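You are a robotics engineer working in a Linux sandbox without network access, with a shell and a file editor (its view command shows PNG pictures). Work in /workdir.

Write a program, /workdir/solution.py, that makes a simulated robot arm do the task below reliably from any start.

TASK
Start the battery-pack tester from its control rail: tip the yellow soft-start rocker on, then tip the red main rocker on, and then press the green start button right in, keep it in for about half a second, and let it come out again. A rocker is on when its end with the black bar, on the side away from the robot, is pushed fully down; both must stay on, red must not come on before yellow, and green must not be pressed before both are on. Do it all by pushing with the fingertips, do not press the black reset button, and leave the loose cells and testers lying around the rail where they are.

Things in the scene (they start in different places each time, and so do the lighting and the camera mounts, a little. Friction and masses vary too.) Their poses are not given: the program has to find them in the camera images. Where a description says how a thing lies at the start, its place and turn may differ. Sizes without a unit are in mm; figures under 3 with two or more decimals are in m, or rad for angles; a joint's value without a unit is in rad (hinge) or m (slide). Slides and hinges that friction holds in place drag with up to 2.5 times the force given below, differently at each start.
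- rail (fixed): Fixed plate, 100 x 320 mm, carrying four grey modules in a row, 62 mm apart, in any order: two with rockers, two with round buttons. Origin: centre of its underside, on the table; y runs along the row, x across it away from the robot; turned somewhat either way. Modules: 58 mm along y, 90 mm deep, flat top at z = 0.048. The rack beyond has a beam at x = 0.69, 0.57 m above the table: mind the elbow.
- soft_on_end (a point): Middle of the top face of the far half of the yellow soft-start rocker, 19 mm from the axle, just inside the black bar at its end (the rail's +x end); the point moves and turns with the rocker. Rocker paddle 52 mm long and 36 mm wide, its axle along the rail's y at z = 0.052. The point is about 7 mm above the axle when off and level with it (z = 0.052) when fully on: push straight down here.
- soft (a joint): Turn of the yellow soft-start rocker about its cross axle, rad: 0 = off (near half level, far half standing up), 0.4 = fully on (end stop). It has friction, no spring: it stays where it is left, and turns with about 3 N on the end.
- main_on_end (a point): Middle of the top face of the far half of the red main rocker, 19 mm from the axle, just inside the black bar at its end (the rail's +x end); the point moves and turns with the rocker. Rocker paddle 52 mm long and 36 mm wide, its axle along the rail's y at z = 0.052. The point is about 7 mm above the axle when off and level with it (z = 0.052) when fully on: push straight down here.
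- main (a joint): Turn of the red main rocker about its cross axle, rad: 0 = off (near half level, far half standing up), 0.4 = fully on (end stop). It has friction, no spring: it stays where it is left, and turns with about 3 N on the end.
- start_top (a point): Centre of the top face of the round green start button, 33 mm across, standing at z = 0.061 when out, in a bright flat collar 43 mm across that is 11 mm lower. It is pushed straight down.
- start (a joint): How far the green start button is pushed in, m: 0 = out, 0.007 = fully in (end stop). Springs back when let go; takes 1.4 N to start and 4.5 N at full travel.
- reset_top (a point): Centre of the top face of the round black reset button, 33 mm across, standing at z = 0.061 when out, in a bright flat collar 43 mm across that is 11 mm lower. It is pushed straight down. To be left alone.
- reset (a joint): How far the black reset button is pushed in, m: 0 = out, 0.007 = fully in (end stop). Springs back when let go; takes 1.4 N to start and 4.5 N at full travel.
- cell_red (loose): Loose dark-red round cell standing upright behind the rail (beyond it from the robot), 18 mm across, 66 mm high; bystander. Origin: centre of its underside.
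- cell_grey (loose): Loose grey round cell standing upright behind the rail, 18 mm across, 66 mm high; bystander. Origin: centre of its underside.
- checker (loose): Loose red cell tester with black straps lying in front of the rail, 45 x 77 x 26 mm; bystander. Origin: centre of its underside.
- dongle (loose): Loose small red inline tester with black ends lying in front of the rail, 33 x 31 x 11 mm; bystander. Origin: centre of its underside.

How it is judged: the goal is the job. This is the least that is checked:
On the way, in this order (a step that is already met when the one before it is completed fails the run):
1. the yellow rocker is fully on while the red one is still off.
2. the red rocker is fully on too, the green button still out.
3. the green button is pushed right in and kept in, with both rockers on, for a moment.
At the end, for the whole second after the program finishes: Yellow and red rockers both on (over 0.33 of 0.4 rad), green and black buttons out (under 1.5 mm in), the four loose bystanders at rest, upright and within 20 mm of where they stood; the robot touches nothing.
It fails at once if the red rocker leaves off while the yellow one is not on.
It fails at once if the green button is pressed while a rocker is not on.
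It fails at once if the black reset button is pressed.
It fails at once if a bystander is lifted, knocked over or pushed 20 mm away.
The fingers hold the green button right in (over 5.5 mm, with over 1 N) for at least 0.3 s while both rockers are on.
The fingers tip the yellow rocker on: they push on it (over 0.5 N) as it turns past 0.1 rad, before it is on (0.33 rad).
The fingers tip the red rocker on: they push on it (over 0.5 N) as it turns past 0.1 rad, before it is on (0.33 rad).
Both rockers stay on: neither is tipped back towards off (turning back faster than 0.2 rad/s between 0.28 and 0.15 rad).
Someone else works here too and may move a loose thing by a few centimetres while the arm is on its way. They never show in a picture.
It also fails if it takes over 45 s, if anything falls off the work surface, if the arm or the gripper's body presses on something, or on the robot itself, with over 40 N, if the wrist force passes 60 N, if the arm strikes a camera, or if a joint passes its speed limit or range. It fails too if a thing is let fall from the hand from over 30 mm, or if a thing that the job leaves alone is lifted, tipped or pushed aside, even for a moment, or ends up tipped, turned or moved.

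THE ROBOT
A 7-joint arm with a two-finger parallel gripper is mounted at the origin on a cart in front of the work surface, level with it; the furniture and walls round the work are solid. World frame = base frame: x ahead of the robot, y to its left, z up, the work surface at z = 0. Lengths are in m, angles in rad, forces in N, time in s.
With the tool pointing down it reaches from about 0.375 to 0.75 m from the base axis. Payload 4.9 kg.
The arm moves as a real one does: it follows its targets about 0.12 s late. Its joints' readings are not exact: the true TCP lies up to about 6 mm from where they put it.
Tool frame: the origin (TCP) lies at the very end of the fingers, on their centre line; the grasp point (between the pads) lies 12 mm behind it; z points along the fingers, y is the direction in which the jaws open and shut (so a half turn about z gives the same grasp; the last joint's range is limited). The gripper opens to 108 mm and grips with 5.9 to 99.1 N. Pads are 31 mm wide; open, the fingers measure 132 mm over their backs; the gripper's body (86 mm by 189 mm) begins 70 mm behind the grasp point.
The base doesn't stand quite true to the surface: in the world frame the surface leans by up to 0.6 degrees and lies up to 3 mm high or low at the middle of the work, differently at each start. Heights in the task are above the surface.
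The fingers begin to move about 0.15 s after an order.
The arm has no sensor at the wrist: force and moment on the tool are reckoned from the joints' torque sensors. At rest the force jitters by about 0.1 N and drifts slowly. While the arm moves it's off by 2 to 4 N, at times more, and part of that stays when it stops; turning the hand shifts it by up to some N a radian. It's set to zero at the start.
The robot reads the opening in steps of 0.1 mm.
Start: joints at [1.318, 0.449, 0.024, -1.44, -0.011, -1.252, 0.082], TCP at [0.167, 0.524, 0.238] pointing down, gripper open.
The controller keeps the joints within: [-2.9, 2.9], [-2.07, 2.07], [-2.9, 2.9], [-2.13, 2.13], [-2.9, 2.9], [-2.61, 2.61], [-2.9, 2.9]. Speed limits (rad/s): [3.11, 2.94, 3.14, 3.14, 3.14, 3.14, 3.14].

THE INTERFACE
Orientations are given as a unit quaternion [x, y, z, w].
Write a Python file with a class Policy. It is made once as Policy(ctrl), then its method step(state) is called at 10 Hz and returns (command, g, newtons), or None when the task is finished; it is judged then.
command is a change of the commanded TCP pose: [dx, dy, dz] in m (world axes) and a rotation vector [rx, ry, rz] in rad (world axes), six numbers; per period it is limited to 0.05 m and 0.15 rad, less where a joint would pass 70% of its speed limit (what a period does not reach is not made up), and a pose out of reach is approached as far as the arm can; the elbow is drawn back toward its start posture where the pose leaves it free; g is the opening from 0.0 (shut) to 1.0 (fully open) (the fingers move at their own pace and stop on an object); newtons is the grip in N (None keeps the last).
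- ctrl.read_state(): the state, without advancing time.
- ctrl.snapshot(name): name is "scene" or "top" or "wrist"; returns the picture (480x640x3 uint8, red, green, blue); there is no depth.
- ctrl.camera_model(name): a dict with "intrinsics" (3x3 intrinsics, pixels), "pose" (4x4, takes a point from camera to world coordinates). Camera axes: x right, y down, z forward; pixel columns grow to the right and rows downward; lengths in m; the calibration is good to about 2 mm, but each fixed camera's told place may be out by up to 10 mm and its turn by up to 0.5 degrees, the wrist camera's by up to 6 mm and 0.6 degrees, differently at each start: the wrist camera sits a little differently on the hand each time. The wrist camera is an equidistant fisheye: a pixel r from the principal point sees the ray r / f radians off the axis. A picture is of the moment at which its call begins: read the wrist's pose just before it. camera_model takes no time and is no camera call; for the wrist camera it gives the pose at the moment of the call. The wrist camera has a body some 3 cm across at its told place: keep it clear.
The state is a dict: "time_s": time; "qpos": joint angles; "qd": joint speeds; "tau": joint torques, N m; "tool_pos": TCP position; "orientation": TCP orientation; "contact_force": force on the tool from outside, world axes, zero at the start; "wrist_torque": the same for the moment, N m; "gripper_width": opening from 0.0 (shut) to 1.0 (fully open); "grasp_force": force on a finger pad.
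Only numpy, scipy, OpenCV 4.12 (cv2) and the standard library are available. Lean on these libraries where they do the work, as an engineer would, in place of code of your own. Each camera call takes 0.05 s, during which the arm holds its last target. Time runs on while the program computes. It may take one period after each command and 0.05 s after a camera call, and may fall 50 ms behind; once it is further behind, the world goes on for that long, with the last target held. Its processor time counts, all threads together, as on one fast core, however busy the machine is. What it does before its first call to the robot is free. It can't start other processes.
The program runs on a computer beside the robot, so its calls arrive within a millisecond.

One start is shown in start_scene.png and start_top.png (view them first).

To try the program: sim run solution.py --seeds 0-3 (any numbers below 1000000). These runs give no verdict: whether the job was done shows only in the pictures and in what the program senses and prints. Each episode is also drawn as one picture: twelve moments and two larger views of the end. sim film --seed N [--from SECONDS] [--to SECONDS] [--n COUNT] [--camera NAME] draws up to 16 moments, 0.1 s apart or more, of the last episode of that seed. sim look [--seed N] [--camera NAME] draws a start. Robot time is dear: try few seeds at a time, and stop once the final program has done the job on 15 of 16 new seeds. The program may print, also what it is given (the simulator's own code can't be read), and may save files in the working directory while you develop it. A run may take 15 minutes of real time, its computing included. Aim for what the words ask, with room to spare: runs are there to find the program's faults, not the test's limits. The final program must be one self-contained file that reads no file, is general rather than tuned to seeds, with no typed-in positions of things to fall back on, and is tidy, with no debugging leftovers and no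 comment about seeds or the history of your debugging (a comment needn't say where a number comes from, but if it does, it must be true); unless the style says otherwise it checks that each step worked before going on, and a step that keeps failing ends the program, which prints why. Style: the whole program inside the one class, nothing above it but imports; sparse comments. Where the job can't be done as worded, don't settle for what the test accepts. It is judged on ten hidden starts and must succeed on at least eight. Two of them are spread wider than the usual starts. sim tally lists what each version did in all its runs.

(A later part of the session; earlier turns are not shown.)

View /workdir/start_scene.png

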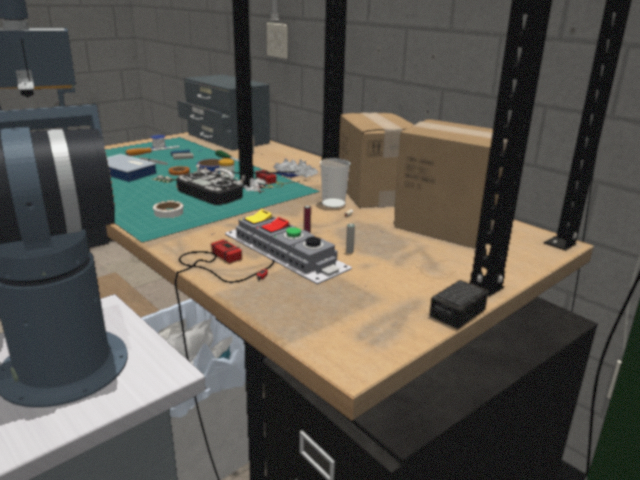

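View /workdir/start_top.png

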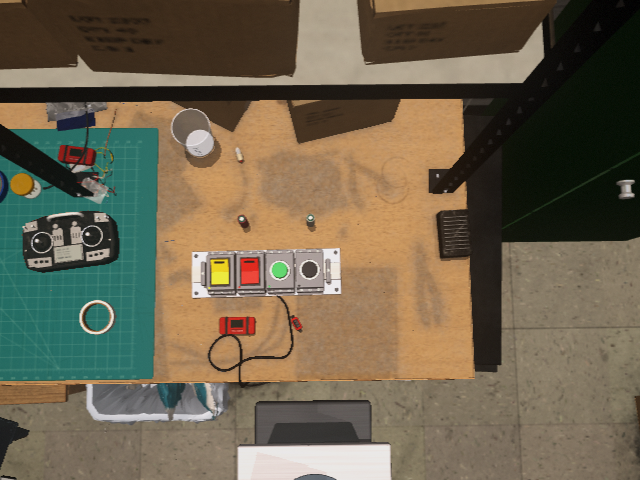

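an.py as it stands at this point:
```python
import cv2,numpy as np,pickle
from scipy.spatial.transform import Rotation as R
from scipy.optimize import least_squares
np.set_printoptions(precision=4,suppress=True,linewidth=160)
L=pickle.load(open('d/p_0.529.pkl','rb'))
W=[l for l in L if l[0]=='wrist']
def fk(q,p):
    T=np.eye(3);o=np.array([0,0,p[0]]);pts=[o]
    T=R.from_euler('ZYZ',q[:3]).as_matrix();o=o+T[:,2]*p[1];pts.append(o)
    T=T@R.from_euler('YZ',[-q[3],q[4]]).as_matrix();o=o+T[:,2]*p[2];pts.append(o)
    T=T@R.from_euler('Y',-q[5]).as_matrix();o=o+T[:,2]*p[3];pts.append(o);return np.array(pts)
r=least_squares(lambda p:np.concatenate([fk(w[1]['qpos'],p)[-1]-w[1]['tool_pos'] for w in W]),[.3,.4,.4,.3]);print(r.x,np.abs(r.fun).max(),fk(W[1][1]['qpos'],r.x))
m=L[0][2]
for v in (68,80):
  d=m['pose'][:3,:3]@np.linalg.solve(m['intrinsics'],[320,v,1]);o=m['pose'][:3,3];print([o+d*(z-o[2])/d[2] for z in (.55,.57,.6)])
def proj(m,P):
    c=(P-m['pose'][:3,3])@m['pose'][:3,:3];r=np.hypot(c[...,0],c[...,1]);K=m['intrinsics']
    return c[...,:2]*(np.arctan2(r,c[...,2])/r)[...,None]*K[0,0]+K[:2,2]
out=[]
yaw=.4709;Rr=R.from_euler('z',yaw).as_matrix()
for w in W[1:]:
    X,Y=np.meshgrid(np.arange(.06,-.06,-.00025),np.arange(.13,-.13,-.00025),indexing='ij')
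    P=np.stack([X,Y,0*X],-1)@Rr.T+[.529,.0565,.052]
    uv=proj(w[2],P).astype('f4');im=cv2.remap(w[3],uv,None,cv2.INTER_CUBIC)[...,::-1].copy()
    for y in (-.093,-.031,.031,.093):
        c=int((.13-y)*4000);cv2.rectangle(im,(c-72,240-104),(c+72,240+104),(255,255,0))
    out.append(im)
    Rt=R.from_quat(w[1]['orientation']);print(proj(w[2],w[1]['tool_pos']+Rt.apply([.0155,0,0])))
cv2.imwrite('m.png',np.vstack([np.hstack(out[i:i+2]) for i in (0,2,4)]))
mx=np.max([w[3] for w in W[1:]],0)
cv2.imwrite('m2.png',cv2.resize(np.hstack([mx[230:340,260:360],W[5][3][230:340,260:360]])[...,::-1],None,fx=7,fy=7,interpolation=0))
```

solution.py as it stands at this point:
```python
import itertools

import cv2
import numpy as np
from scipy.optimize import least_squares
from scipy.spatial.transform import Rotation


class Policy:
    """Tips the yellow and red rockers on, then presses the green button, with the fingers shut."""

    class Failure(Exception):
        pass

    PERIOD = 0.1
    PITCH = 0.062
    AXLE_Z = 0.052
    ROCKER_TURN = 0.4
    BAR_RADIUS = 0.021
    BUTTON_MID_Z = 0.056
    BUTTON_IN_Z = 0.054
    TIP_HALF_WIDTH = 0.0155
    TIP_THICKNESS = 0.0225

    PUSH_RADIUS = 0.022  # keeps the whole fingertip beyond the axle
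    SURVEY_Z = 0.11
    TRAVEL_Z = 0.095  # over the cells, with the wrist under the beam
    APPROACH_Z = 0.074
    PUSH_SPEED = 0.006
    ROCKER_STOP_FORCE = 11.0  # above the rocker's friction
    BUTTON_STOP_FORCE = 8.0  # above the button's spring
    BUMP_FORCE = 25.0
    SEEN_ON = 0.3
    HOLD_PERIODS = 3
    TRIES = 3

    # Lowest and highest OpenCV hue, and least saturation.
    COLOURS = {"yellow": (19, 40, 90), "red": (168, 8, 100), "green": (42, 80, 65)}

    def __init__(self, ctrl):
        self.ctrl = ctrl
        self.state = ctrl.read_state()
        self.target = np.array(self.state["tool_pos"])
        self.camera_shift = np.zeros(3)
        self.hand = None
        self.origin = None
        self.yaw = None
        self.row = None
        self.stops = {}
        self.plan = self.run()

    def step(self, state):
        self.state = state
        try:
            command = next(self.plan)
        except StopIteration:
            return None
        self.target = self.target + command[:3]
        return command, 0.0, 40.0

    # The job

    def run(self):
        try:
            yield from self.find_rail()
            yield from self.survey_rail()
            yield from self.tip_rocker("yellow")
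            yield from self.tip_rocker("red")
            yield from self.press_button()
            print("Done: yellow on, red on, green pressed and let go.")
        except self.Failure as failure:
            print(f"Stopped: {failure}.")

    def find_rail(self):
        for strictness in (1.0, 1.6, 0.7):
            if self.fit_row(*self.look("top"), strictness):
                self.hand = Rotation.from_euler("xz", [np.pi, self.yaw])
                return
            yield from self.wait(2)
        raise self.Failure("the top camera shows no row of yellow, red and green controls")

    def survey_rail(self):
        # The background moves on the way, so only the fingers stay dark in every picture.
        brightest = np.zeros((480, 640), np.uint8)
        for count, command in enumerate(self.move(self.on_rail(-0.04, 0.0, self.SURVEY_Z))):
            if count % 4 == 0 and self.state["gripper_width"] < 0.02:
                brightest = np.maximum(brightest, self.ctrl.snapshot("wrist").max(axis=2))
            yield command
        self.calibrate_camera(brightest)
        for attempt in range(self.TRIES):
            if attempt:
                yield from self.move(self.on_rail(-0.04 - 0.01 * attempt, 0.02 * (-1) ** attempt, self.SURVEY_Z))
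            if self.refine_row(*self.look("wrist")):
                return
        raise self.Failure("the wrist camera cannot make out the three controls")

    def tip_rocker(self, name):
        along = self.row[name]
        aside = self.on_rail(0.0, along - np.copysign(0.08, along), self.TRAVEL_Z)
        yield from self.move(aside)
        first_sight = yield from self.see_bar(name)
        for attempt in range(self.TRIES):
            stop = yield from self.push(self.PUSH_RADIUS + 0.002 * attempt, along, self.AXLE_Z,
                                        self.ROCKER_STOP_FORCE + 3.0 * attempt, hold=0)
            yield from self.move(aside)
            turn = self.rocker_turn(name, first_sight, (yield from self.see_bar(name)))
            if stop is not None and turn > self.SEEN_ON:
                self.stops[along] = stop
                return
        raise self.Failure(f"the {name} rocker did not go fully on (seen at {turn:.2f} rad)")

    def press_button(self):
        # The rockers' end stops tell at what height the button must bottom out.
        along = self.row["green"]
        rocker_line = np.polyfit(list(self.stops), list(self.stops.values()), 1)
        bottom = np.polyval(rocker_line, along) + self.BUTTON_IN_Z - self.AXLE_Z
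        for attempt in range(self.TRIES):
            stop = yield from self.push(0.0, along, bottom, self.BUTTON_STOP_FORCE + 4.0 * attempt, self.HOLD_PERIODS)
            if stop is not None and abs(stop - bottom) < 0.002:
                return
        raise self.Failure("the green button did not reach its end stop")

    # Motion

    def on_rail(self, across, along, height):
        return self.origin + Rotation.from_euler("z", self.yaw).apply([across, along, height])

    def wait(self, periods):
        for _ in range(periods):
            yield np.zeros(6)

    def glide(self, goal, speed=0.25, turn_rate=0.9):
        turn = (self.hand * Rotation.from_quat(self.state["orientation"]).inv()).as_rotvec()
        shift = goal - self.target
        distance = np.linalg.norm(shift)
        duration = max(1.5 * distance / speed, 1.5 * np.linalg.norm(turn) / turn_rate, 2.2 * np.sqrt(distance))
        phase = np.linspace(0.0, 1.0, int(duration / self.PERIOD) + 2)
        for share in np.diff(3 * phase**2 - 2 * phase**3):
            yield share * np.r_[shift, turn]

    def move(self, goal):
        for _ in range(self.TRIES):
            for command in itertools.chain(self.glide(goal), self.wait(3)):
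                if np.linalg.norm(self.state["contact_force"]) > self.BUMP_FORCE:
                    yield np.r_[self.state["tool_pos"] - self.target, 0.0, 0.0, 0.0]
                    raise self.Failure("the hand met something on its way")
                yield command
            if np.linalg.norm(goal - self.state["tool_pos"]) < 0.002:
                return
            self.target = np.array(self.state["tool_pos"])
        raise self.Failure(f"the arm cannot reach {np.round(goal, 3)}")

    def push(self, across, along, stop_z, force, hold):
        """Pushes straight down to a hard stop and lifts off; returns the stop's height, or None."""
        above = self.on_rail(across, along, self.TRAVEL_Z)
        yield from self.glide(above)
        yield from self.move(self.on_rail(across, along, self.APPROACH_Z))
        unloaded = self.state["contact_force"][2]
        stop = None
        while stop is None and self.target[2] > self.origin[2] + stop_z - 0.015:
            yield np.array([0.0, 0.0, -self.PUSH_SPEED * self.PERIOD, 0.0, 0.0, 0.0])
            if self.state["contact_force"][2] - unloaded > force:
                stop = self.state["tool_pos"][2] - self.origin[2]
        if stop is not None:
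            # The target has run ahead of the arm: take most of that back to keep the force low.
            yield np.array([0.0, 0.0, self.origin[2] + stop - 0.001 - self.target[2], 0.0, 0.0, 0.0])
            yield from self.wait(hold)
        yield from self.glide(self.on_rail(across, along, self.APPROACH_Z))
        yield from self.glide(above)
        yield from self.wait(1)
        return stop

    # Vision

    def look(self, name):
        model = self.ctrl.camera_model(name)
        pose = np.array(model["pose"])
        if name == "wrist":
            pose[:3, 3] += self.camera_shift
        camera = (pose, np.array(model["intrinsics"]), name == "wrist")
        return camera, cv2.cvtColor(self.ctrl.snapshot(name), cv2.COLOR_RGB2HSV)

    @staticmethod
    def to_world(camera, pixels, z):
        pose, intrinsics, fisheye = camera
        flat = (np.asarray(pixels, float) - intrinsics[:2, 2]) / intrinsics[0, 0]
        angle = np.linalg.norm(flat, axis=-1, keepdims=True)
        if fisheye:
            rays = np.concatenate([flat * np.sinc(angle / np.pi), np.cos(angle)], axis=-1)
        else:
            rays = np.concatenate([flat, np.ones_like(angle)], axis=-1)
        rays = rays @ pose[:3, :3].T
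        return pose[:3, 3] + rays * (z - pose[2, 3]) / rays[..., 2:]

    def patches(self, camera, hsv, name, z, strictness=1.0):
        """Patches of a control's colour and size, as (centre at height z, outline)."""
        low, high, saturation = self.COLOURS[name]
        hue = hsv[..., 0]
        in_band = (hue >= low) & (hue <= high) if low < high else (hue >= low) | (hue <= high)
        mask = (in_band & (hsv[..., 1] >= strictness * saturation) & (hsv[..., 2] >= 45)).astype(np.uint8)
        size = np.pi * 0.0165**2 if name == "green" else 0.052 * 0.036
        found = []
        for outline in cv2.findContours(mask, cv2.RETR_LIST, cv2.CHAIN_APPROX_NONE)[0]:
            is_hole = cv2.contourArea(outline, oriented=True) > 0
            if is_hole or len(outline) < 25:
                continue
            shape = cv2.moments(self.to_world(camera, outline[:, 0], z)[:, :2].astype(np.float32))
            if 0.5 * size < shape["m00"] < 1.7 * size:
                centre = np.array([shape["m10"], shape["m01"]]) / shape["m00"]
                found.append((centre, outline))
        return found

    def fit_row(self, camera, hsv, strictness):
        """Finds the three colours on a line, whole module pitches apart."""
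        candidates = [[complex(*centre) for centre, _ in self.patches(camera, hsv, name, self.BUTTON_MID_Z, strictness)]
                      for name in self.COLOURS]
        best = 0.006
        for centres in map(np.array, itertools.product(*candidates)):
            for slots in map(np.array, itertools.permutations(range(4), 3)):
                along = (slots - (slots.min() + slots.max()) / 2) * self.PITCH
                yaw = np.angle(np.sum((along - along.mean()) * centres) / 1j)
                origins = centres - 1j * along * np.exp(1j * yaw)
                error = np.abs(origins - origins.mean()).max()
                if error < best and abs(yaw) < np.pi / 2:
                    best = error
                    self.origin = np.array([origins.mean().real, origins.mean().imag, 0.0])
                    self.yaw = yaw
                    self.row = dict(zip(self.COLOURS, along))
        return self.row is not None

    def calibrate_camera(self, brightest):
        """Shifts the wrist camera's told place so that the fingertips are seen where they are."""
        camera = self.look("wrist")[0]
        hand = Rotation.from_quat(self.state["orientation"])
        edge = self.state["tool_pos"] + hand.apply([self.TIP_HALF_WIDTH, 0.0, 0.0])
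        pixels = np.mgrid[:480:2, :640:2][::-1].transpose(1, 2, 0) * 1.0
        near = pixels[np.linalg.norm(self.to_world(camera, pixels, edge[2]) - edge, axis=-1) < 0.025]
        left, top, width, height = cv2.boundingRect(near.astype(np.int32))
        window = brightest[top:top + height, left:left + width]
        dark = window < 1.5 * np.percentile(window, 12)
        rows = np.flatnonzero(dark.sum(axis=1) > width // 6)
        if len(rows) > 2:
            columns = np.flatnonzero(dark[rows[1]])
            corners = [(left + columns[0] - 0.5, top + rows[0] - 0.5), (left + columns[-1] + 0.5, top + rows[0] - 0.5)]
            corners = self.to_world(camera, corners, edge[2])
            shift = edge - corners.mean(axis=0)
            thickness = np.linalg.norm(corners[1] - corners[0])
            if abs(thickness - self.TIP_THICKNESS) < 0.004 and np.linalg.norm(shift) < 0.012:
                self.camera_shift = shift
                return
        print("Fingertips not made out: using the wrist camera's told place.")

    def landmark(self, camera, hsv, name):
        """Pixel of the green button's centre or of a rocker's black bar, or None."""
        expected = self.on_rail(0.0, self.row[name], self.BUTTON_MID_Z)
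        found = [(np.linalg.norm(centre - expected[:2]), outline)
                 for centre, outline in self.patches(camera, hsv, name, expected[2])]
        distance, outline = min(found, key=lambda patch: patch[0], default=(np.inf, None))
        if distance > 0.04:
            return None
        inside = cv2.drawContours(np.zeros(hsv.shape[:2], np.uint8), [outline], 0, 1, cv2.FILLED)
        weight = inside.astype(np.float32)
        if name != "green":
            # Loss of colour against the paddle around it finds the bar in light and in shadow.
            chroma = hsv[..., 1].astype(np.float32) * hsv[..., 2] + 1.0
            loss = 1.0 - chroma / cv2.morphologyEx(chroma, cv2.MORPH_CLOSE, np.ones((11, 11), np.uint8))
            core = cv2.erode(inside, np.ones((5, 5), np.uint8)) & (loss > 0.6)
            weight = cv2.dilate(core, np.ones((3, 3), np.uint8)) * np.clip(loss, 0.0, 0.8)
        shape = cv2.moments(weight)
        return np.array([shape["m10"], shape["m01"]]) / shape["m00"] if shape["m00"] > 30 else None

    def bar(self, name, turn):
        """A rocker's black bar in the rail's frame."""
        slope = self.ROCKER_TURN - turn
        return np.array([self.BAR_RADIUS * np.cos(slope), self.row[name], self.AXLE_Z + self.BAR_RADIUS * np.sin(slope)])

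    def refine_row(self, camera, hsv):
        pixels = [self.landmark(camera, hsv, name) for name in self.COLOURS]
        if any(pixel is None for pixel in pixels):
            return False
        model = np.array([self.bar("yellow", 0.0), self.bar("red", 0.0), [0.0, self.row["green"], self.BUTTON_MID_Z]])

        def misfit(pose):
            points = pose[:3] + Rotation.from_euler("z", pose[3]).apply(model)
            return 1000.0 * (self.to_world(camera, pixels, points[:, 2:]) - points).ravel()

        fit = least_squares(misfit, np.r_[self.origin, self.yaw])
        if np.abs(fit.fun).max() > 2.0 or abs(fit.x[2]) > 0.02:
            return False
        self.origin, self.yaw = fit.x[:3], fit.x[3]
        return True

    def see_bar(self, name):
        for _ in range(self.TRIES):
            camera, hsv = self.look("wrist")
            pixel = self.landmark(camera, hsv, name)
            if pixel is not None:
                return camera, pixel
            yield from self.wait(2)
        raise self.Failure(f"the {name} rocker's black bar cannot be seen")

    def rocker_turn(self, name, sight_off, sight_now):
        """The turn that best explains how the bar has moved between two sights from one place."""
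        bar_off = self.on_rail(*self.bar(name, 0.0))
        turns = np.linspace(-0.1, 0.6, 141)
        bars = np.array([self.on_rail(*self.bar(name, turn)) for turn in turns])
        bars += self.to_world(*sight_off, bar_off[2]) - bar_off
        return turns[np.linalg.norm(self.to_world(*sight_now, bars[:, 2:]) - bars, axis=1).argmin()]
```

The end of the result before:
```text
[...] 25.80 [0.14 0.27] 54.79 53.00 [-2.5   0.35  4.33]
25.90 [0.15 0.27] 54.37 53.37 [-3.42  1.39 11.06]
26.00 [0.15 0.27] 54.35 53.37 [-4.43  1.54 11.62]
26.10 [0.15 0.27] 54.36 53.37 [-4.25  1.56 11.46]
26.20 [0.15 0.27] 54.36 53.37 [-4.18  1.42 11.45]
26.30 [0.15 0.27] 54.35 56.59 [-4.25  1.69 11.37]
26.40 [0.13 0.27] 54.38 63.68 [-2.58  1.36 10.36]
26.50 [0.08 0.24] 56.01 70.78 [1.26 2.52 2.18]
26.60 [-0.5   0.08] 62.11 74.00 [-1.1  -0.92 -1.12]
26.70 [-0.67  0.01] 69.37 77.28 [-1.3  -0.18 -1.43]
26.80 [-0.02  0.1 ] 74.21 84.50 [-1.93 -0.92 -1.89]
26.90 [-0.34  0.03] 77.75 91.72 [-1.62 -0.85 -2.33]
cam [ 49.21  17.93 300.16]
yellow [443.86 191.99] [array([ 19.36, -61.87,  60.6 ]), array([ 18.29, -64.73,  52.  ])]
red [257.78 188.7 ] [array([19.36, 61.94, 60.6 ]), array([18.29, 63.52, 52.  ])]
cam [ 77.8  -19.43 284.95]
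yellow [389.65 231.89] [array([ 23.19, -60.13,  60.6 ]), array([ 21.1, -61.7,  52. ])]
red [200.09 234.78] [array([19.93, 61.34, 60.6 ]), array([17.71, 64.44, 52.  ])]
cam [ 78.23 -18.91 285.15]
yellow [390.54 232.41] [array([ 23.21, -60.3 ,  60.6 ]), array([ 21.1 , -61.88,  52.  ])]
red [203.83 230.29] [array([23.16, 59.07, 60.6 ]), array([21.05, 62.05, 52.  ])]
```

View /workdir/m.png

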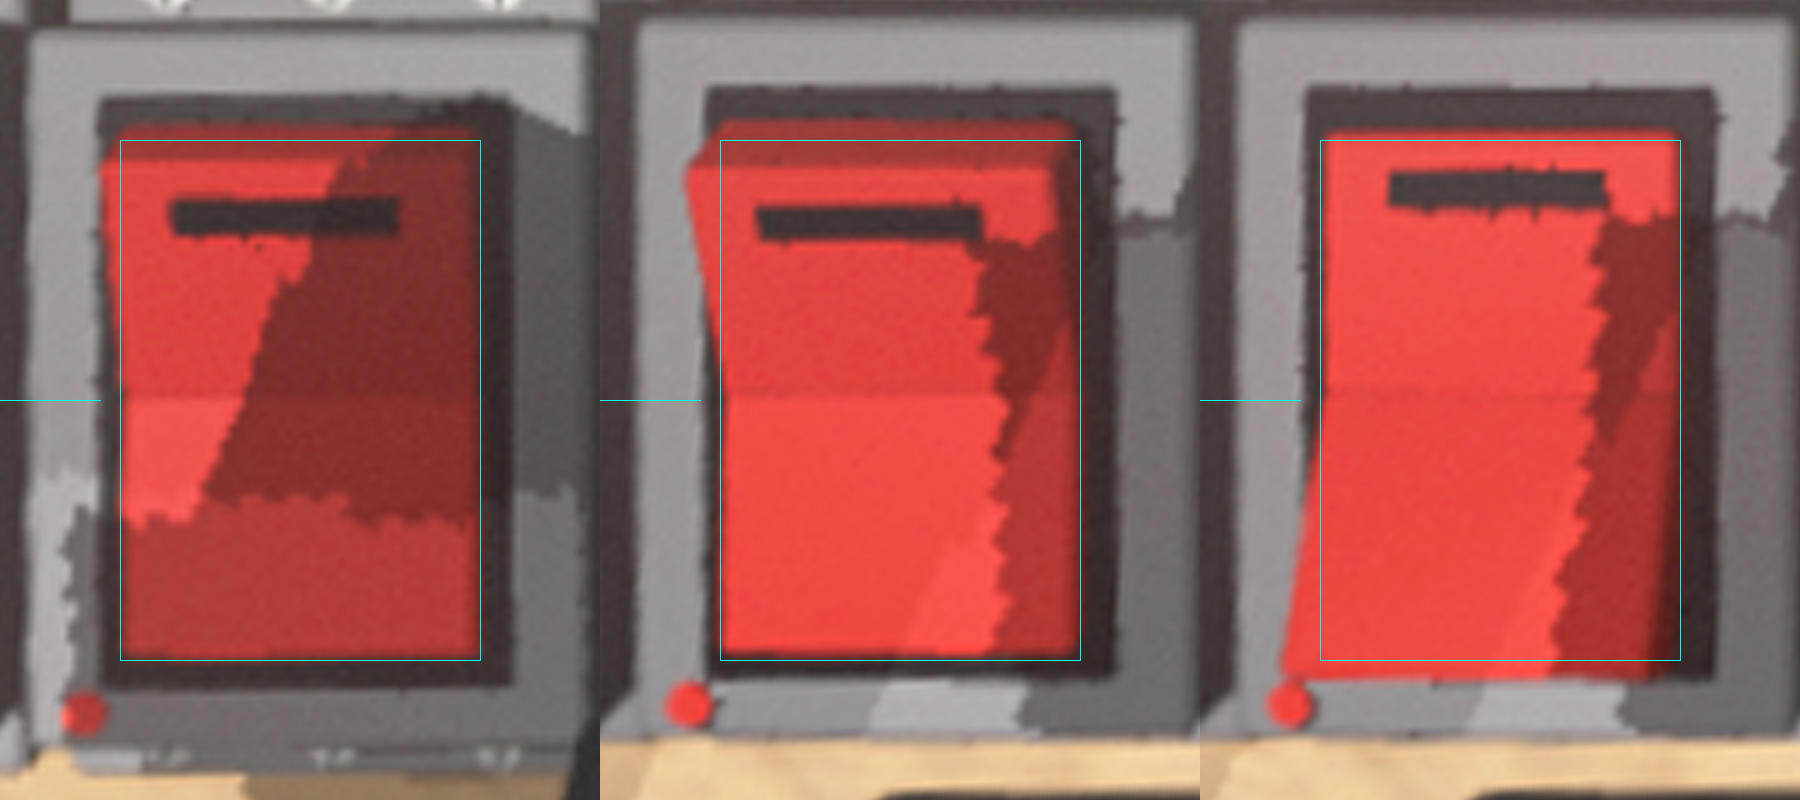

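```bash
cd /workdir; for s in $(seq 200 259); do sim look --seed $s --camera top; done | awk '{print $2}' > looks.txt
cat > an3.py <<'E'
import pickle,numpy as np,cv2
from solution import Policy
from scipy.spatial.transform import Rotation as R
from scipy.optimize import least_squares
np.set_printoptions(precision=4,suppress=True,linewidth=170)
L=pickle.load(open('d/p_0.529.pkl','rb'));m=L[0][2];cam=(m['pose'],m['intrinsics'],False);A=[]
for i,f in enumerate(open('looks.txt').read().split()):
    p=Policy.__new__(Policy);p.row=None
    if not p.fit_row(cam,cv2.cvtColor(cv2.imread(f),cv2.COLOR_BGR2HSV),1): print('FAIL',f);continue
    P=np.array([p.on_rail(0 if n=='green' else .022,a,0) for n,a in p.row.items()])
    A.append([200+i,*p.origin[:2],p.yaw,P[:,0].max(),np.linalg.norm(p.on_rail(-.04,0,0))])
A=np.array(A);print(A.min(0),A.max(0));print(A[np.argsort(-A[:,4])[:4]]);print(A[np.argsort(A[:,5])[:3]]);print(A[np.argsort(-abs(A[:,3]))[:3]])
print('box corners',p.to_world(cam,[(297,124),(395,99),(215,113)],0.))
D=pickle.load(open('d/r_92469.pkl','rb'));p.origin,p.yaw,p.row=D['origin'],D['yaw'],D['row'];O=[]
for l in [l for l in L if l[0]=='wrist'][1:]:
    c=(l[2]['pose'],l[2]['intrinsics'],True)
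    for n in('yellow','red'):
        px=p.landmark(c,cv2.cvtColor(l[3],cv2.COLOR_RGB2HSV),n)
        if px is not None:O.append((c,px,n,R.from_quat(l[1]['orientation'])))
def res(x):
    r=[]
    for c,px,n,Rt in O:
        P=x[:3]+R.from_euler('z',x[3]).apply(p.bar(n,0));r.append((p.to_world(c,px,P[2])+Rt.apply([x[4],x[5],0])-P)[:2]*1e3)
    return np.ravel(r)
f=least_squares(res,np.r_[p.origin,p.yaw,0,0]);print(f.x,p.origin,f.fun.round(1))
E
python3 an3.py
```

```text
[200.       0.4102  -0.0977  -0.6741   0.4365   0.3717] [259.       0.6307   0.189    0.7757   0.6795   0.5956]
[[219.       0.5986   0.1036   0.7757   0.6795   0.5751]
 [216.       0.6307  -0.0775  -0.036    0.6527   0.5956]
 [215.       0.6077  -0.0353   0.5995   0.6427   0.5776]
 [258.       0.5933   0.0257  -0.3297   0.6342   0.5568]]
[[257.       0.4102   0.0308   0.1922   0.4437   0.3717]
 [223.       0.4145   0.0358   0.032    0.4365   0.3761]
 [205.       0.4313   0.0881  -0.155    0.4627   0.403 ]]
[[219.       0.5986   0.1036   0.7757   0.6795   0.5751]
 [254.       0.5137  -0.0482  -0.6741   0.5696   0.483 ]
 [209.       0.5605   0.0845  -0.6415   0.6337   0.5394]]
box corners [[ 0.7902  0.0323  0.    ]
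 [ 0.8413 -0.1792  0.    ]
 [ 0.8175  0.2077  0.    ]]
[0.5194 0.0679 0.0033 0.4675 0.0029 0.0048] [0.5193 0.0678 0.0026] [-0.3 -0.3 -0.1 -0.6 -0.2 -0.5  0.2  0.3  0.3  0.6  0.4  0.6  0.   0.3 -0.3 -0.3]
```

```bash
cd /workdir; sed -i 's/    SEEN_ON = 0.3$/    SEEN_ON = 0.27  # allows for pixel noise; the end stop is found by force/' solution.py; cat solution.py dbg_tail.py > dbg.py; sim run dbg.py --seeds 219,216,257,254
```

```text
seed 219: ran (29.15 s)
  peaks (forces smoothed over 0.04 s; joint_speed as a share of its limit): {'wrist_N': 17.65, 'joint_speed': 0.18}
  printed:
    top [0.6104 0.0973 0.    ] 0.7986856315375181 {'yellow': 0.093, 'red': -0.093, 'green': 0.031}
    wrist True [0.6142 0.0874 0.0029] 0.7817 shift [ 0.0001  0.0007 -0.    ]
    push 0.05067818459404641 maxF 14.6
    turn yellow 0.37
    push 0.05029746835222266 maxF 18.3
    turn red 0.39
    push 0.05238226751637811 maxF 12.2
    Done: yellow on, red on, green pressed and let go.
    d/r_92098.pkl t 27.85
seed 216: ran (28.0 s)
  peaks (forces smoothed over 0.04 s; joint_speed as a share of its limit): {'wrist_N': 17.67, 'joint_speed': 0.16}
  printed:
    top [ 0.6463 -0.0527  0.    ] 0.0070963317747714345 {'yellow': 0.0, 'red': -0.062, 'green': 0.062}
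    wrist True [ 0.6429 -0.0634  0.0018] -0.0064 shift [-0.0034  0.0023  0.    ]
    push 0.05523700701589552 maxF 18.9
    turn yellow 0.435
    push 0.05561952657917904 maxF 14.4
    turn red 0.375
    push 0.056880067615792854 maxF 13.4
    Done: yellow on, red on, green pressed and let go.
    d/r_90955.pkl t 26.7
seed 257: ran (29.6 s)
  peaks (forces smoothed over 0.04 s; joint_speed as a share of its limit): {'wrist_N': 21.98, 'joint_speed': 0.18}
  printed:
    top [0.4312 0.0251 0.    ] 0.19999031883395013 {'yellow': 0.0, 'red': -0.062, 'green': 0.062}
    Fingertips not made out: using the wrist camera's told place.
    wrist True [0.4338 0.0161 0.002 ] 0.1931 shift [0. 0. 0.]
    push 0.04946847181091472 maxF 20.2
    turn yellow 0.395
    push 0.049120127929138446 maxF 20.6
    turn red 0.34
    push 0.05135491013549115 maxF 22.8
    Done: yellow on, red on, green pressed and let go.
    d/r_88643.pkl t 28.3
seed 254: ran (28.45 s)
  peaks (forces smoothed over 0.04 s; joint_speed as a share of its limit): {'wrist_N': 17.52, 'joint_speed': 0.16}
  printed:
    top [ 0.5679 -0.0527  0.    ] -0.6658572680533485 {'yellow': 0.062, 'red': 0.0, 'green': -0.062}
    wrist True [ 0.5503 -0.053   0.0039] -0.67 shift [ 0.0021 -0.      0.    ]
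    push 0.05248931697199487 maxF 18.0
    turn yellow 0.445
    push 0.05233549668878795 maxF 18.2
    turn red 0.34
    push 0.05420485754488494 maxF 15.7
    Done: yellow on, red on, green pressed and let go.
    d/r_91401.pkl t 27.15
seed 216 drawn, picture: /workdir/pics/film_13_216.png
seed 219 drawn, picture: /workdir/pics/film_13_219.png
seed 254 drawn, picture: /workdir/pics/film_13_254.png
seed 257 drawn, picture: /workdir/pics/film_13_257.png
4 run
```

```bash
cd /workdir; python3 -c "
import pickle,cv2,numpy as np
D=pickle.load(open('d/r_88643.pkl','rb'));print(D['log'][:,10:].min(0),D['log'][:,10:].max(0))
cv2.imwrite('m2.png',cv2.resize(np.hstack([D['br'][190:330,250:390],D['pics'][1][1][190:330,250:390,2]]),None,fx=5,fy=5,interpolation=0));print(D['br'][250:300:3,280:360:3])"; sim film --seed 219 --from 6 --to 13 --n 6 --camera scene
```

View /workdir/m2.png

View /workdir/pics/film_13_219.png

```text
[ 0.05608115  0.26070445 -0.41804293 -2.02559422 -0.01105679 -1.25233566
 -0.46236832] [ 1.31819968  0.5603481   0.02434928 -1.44023808  0.24963606 -0.63936632
  0.10893376]
[[148 147 146 140 136 138 138 140 135 136 137 138 137 134 135 134 130 136
  138 136 157 175 158 153 145 197 189]
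 [150 148 148 146 146 143 145 144 143 142 138 139 135 136 135 130 141 144
  142 137 138 158 157 152 151 154 192]
 [150 150 149 147 144 146 144 145 142 139 136 134 137 132 132 140 140 143
  145 144 143 139 142 176 151 148 150]
 [152 151 150 153 149 149 144 148 146 141 136 138 135 138 140 143 144 143
  146 144 144 139 140 152 182 150 147]
 [188 161 151 150 151 151 151 149 144 140 140 136 119 144 143 137 142 143
  144 145 147 147 145 144 147 172 154]
 [141 169 190 154 149 151 150 147  99  96  98  99  95 149 145 147 127  98
   99  98  99  99 142 143 144 147 149]
 [145 146 146 163 184 155 147  88  99  99  99  98  93  99 133  99  92  96
   97  98  99 102 152 151 146 146 150]
 [144 145 145 145 144 173 184  99  97  99  98  97  92  99  96 100  90  96
   99  98  97  97 135 149 148 146 145]
 [148 147 147 146 141 142 135  99  98  99  97  99  97  99 103  99  90  96
   99  98  97  99 113 145 144 145 145]
 [142 147 147 146 145 142 110  97  98  97  97 100  88  95 120  98  89  97
   98  99  98  99  99 149 148 148 144]
 [145 145 144 146 148 147  95  97  98  98  98  99  84  98 128 100  88  98
   96  98  98  97  99 152 154 151 151]
 [142 144 141 144 145 145  99  97  98  97  98  97  88 101 127 100  88  99
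   97  98  99  99  97 191 176 148 155]
 [149 148 143 143 140 114  96  98  99  97  99  99  87  98 122 100  86  98
   98  98  96  98  98 125 165 182 187]
 [152 150 150 151 151  87  97  98  99  96  97  99  99  94 114  97  88  97
   98  98  99  99  97 101 153 153 160]
 [164 160 156 159 155  99  99  96  98  99  99  97  96  94 107  97  87  98
   97  99  97  99  97 102 144 146 147]
 [187 191 186 176 139  99  99  99  97 100  98  97  97  92  97  97  89  99
   97  97  99  98  99  99 144 144 146]
 [162 163 166 180 115  97  96  99  97  98  97  97 100  92  97  98  97  98
   98 101  98  99  96  97 125 144 144]]
picture: /workdir/pics/part_0_219.png
```

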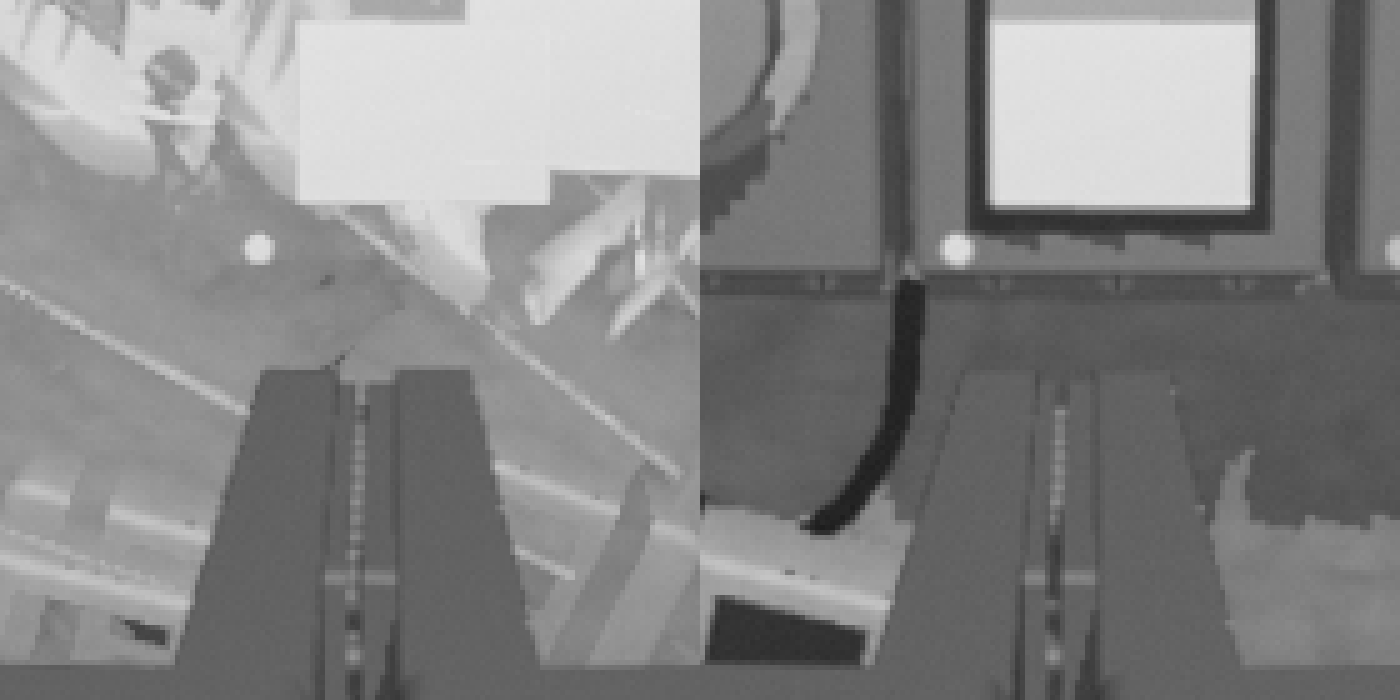

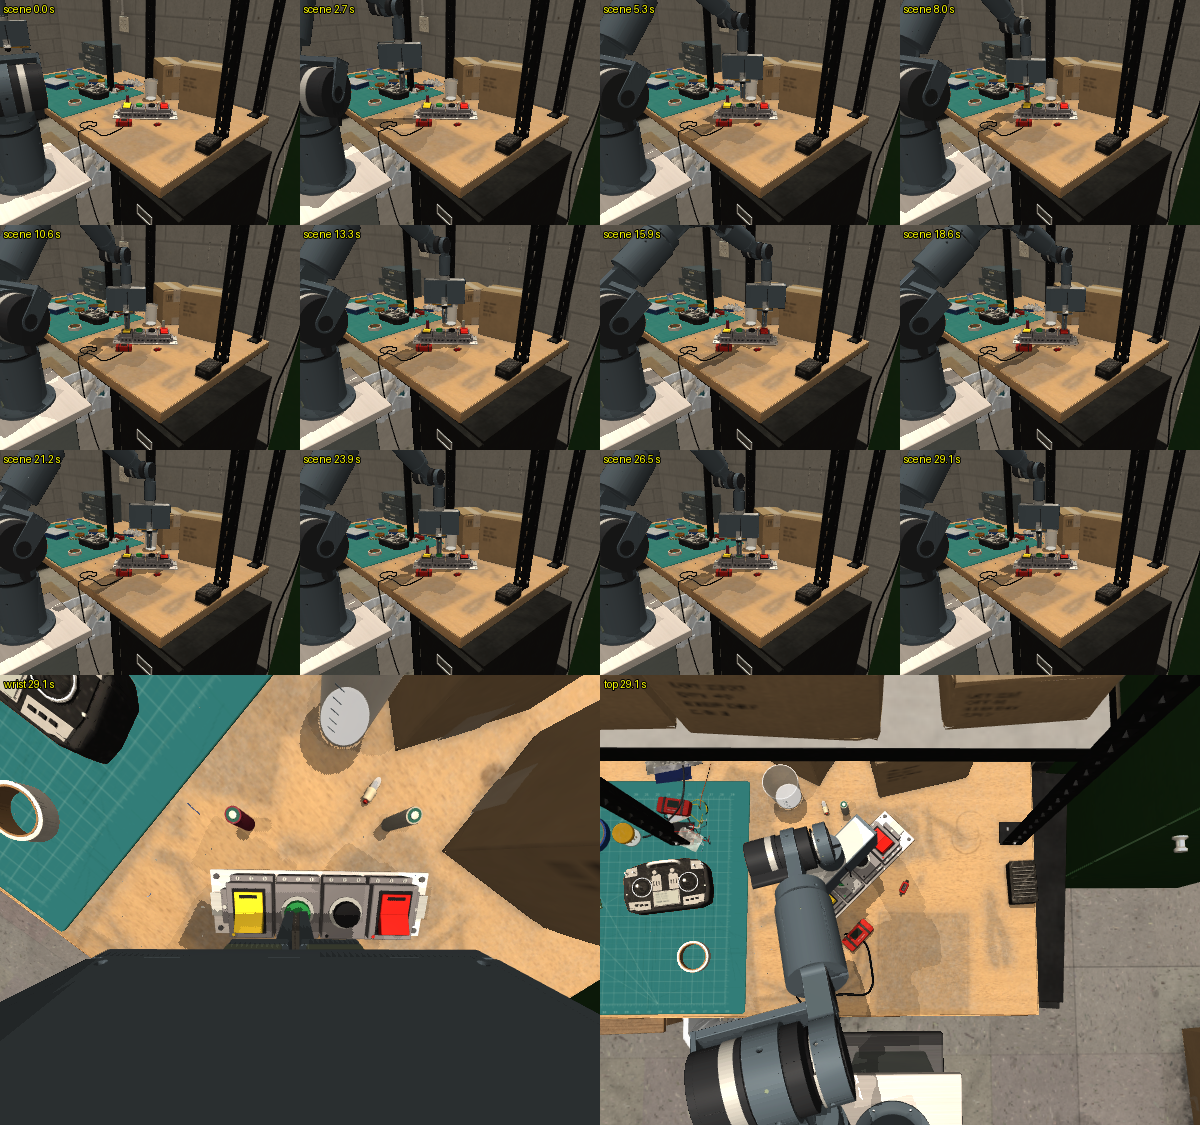

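```bash
cd /workdir; sed -i 's/dark = window < 1.5 \* np.percentile(window, 12)/dark = window < np.percentile(window, [12, 55]).mean()/' solution.py
cat > an4.py <<'E'
import pickle,glob,numpy as np,cv2,time
from solution import Policy
from scipy.spatial.transform import Rotation as R
np.set_printoptions(precision=4,suppress=True,linewidth=170)
for f in sorted(glob.glob('d/r_*.pkl')):
    D=pickle.load(open(f,'rb'));p=Policy.__new__(Policy);p.row=None;p.camera_shift=np.zeros(3)
    any(p.fit_row(*D['pics'][0],k) for k in(1,1.6));p.look=lambda n:D['pics'][1]
    p.state=dict(tool_pos=p.on_rail(-.04,0,.11),orientation=R.from_euler('xz',[np.pi,p.yaw]).as_quat())
    t=time.time();p.calibrate_camera(D['br']);print(f,p.camera_shift,round(time.time()-t,3))
D=pickle.load(open('d/r_92098.pkl','rb'));a,b=D['marks'][1];print(D['log'][a:b:3][:,[0,1,2,3,7,8,9]])
# box corner by wrist views
c,h=D['pics'][6];cv2.imwrite('m.png',cv2.cvtColor(h,cv2.COLOR_HSV2BGR))
E
python3 an4.py; sim film --seed 219 --from 18.5 --to 19.5 --n 2 --camera wrist
```

View /workdir/m.png

```text
d/r_88055.pkl [ 0.003  -0.0019  0.    ] 0.025
d/r_88643.pkl [0.004  0.0031 0.    ] 0.02
d/r_89220.pkl [ 0.0038 -0.002   0.    ] 0.013
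d/r_89418.pkl [0.0018 0.0026 0.    ] 0.022
d/r_90071.pkl [ 0.0039 -0.0005  0.    ] 0.016
d/r_90804.pkl [ 0.0018 -0.0004  0.    ] 0.02
d/r_90955.pkl [-0.004   0.0019  0.    ] 0.015
Fingertips not made out: using the wrist camera's told place.
d/r_91401.pkl [0. 0. 0.] 0.021
d/r_92098.pkl [-0.0006  0.0001  0.    ] 0.015
d/r_92282.pkl [-0.0039 -0.0025  0.    ] 0.022
d/r_92469.pkl [ 0.0046 -0.0037  0.    ] 0.015
[[13.75    0.6232  0.0778  0.0976  0.2743  1.5296  1.1636]
 [14.1     0.6382  0.0713  0.1    -0.4872  2.3031  1.5059]
 [14.4     0.6801  0.0461  0.0984  0.7499  1.9641  0.2937]
 [14.7     0.6953  0.0367  0.0948  0.5722  0.9949  1.5568]
 [15.      0.6949  0.0371  0.0776  0.984   0.7067  0.5205]
 [15.3     0.6953  0.0374  0.0768  0.8933  0.9394  0.9654]
 [15.6     0.6956  0.037   0.0761  1.1658  0.7561  0.8876]
 [15.9     0.6954  0.0369  0.0738  1.2214  0.489   1.0417]
 [16.2     0.6954  0.0369  0.0719  1.5178  0.7061  1.6022]
 [16.5     0.6954  0.0369  0.0701  1.4457  0.6662  1.1125]
 [16.8     0.6954  0.0369  0.0683  1.3423  0.3408  0.7574]
 [17.1     0.6954  0.0369  0.0665  1.0555  0.7783  0.7926]
 [17.4     0.6954  0.0369  0.0647  0.9606  0.8129  0.8644]
 [17.7     0.6954  0.0369  0.0629  1.2658  1.078   2.4389]
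 [18.      0.6958  0.0372  0.0614  2.0115  2.0611  4.6681]
 [18.3     0.6961  0.0376  0.0595  3.9444  4.3234  5.2265]
 [18.6     0.6957  0.0372  0.0575  4.2596  3.9836  5.2757]
 [18.9     0.6954  0.037   0.0556  4.3264  3.5309  4.9354]
 [19.2     0.6954  0.0371  0.0538  4.0878  3.3982  4.6113]
 [19.5     0.6955  0.0371  0.0532  0.9268  5.4083 16.5644]
 [19.8     0.693   0.036   0.0544  0.0548  0.8858 -0.869 ]
 [20.1     0.6955  0.0361  0.0773  0.5044  1.7799  0.55  ]
 [20.4     0.6955  0.0367  0.0939  1.1106  1.1733  0.3257]]
picture: /workdir/pics/part_1_219.png
```

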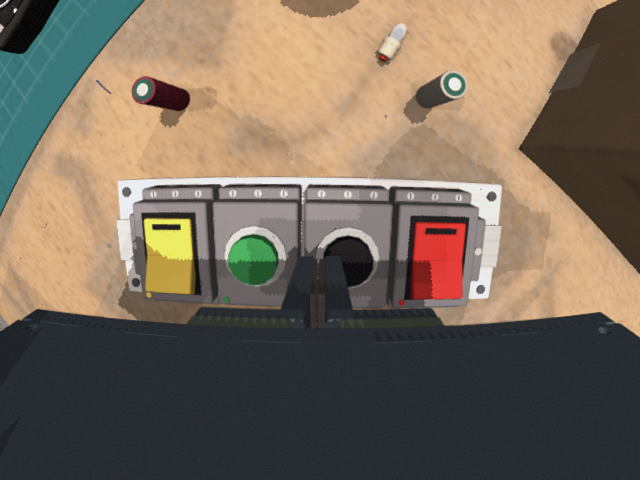

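```bash
cd /workdir; cat >> an4.py <<'E'
Rr=R.from_euler('z',D['yaw']).as_matrix()
B=p.to_world(c,[(520,148),(630,248)],D['origin'][2]);print(B,(B-D['origin'])@Rr)
D=pickle.load(open('d/r_91401.pkl','rb'));cv2.imwrite('m2.png',cv2.resize(D['br'][190:330,250:390],None,fx=5,fy=5,interpolation=0));print(D['br'][244:300:3,280:370:3])
E
python3 an4.py | tail -44
```

View /workdir/m2.png

```text
 [14.1     0.6382  0.0713  0.1    -0.4872  2.3031  1.5059]
 [14.4     0.6801  0.0461  0.0984  0.7499  1.9641  0.2937]
 [14.7     0.6953  0.0367  0.0948  0.5722  0.9949  1.5568]
 [15.      0.6949  0.0371  0.0776  0.984   0.7067  0.5205]
 [15.3     0.6953  0.0374  0.0768  0.8933  0.9394  0.9654]
 [15.6     0.6956  0.037   0.0761  1.1658  0.7561  0.8876]
 [15.9     0.6954  0.0369  0.0738  1.2214  0.489   1.0417]
 [16.2     0.6954  0.0369  0.0719  1.5178  0.7061  1.6022]
 [16.5     0.6954  0.0369  0.0701  1.4457  0.6662  1.1125]
 [16.8     0.6954  0.0369  0.0683  1.3423  0.3408  0.7574]
 [17.1     0.6954  0.0369  0.0665  1.0555  0.7783  0.7926]
 [17.4     0.6954  0.0369  0.0647  0.9606  0.8129  0.8644]
 [17.7     0.6954  0.0369  0.0629  1.2658  1.078   2.4389]
 [18.      0.6958  0.0372  0.0614  2.0115  2.0611  4.6681]
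 [18.3     0.6961  0.0376  0.0595  3.9444  4.3234  5.2265]
 [18.6     0.6957  0.0372  0.0575  4.2596  3.9836  5.2757]
 [18.9     0.6954  0.037   0.0556  4.3264  3.5309  4.9354]
 [19.2     0.6954  0.0371  0.0538  4.0878  3.3982  4.6113]
 [19.5     0.6955  0.0371  0.0532  0.9268  5.4083 16.5644]
 [19.8     0.693   0.036   0.0544  0.0548  0.8858 -0.869 ]
 [20.1     0.6955  0.0361  0.0773  0.5044  1.7799  0.55  ]
 [20.4     0.6955  0.0367  0.0939  1.1106  1.1733  0.3257]]
[[ 0.7977  0.0182  0.0029]
 [ 0.8474 -0.155   0.0029]] [[ 0.0815 -0.1784 -0.    ]
 [-0.0052 -0.3363 -0.    ]]
[[174 175 174 178 175 179 175 181 166 176 153 220 226 231 240 238 239 239 228 236 238 236 236 235 235 236 235 235 233 223]
 [177 180 177 176 174 176 174 179 178 174 149 173 175 212 228 230 232 139 225 229 234 221 190 226 229 222 216 216 224 231]
 [172 174 172 175 176 180 176 177 171 158 157 163 154 161 163 198 155 154 171 228 231 235 230 204 109 115 189 220 229 233]
 [222 228 171 175 172 175 175 159 162 162 163 165 160 158 163 162 160 158 152 180 229 233 234 235 165 142 197 223 230 232]
 [172 182 200 232 216 162 148 163 166 163 163 166 161 163 163 167 166 167 155 164 140 225 232 233 154 168 195 235 233 141]
 [178 174 176 177 169 176 168  63  63  64  64  63 170 165 164 158  63  64  65  64  63 103 170 104 123 175 174 234 198 142]
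 [178 175 175 176 176 166 136  61  64  63  64  64  60 168  61  58  63  65  63  62  66 105 104 116 141 169 170 140 146 161]
 [177 173 173 169 171 158  62  64  63  65  63  60  60 113  59  61  64  63  62  62  64 101 102 139 137 145 140 142 124 101]
 [175 173 178 177 165 163  63  65  64  61  64  60  60  88  62  60  65  61  63  63  62  78 103 149 106 101 103 102 101 103]
 [171 173 173 171 166 166  63  63  64  64  64  57  60  95  59  59  63  63  63  63  63  62 105 105 102 101 103 102 100 103]
 [167 171 171 166 171 110  64  66  62  62  64  57  58  85  62  61  64  64  65  64  63  61 102 102  99 101 101 102  99 102]
 [171 170 173 170 169  64  61  62  63  62  63  55  58  83  61  58  62  62  61  65  62  63 104 102 101 101 104 106 103 102]
 [170 167 169 164 163  57  63  61  53  61  63  55  57  57  58  56  62  62  64  63  60  65  87 100 109 103 102 102 102 101]
 [166 169 157 162  75  52  58  55  53  63  62  52  53  55  51  51  58  61  59  53  57  59  65 101  98  98  99 105 102 102]
 [171 166 164 162  52  54  53  54  53  60  53  51  52  53  51  51  59  61  53  54  54  54  55 100  98 100  95  97 102 155]
 [173 163 159 155  52  53  52  56  53  55  56  51  52  54  50  51  54  54  54  54  54  54  55  99 100  99  93  92  93 101]
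 [166 161 161  87  54  54  56  53  53  53  55  50  53  54  53  51  53  53  53  54  54  55  53  82  96  97  92  90  91  96]
 [160 168 155  54  52  54  54  55  53  52  54  55  52  55  52  52  53  53  53  55  54  54  54  66  93  92  90  89  91  95]
 [152 158 151  54  54  54  54  54  54  55  55  69  62  62  70  69  53  53  53  54  54  54  54  62  90  92  89  91  94  97]]
```

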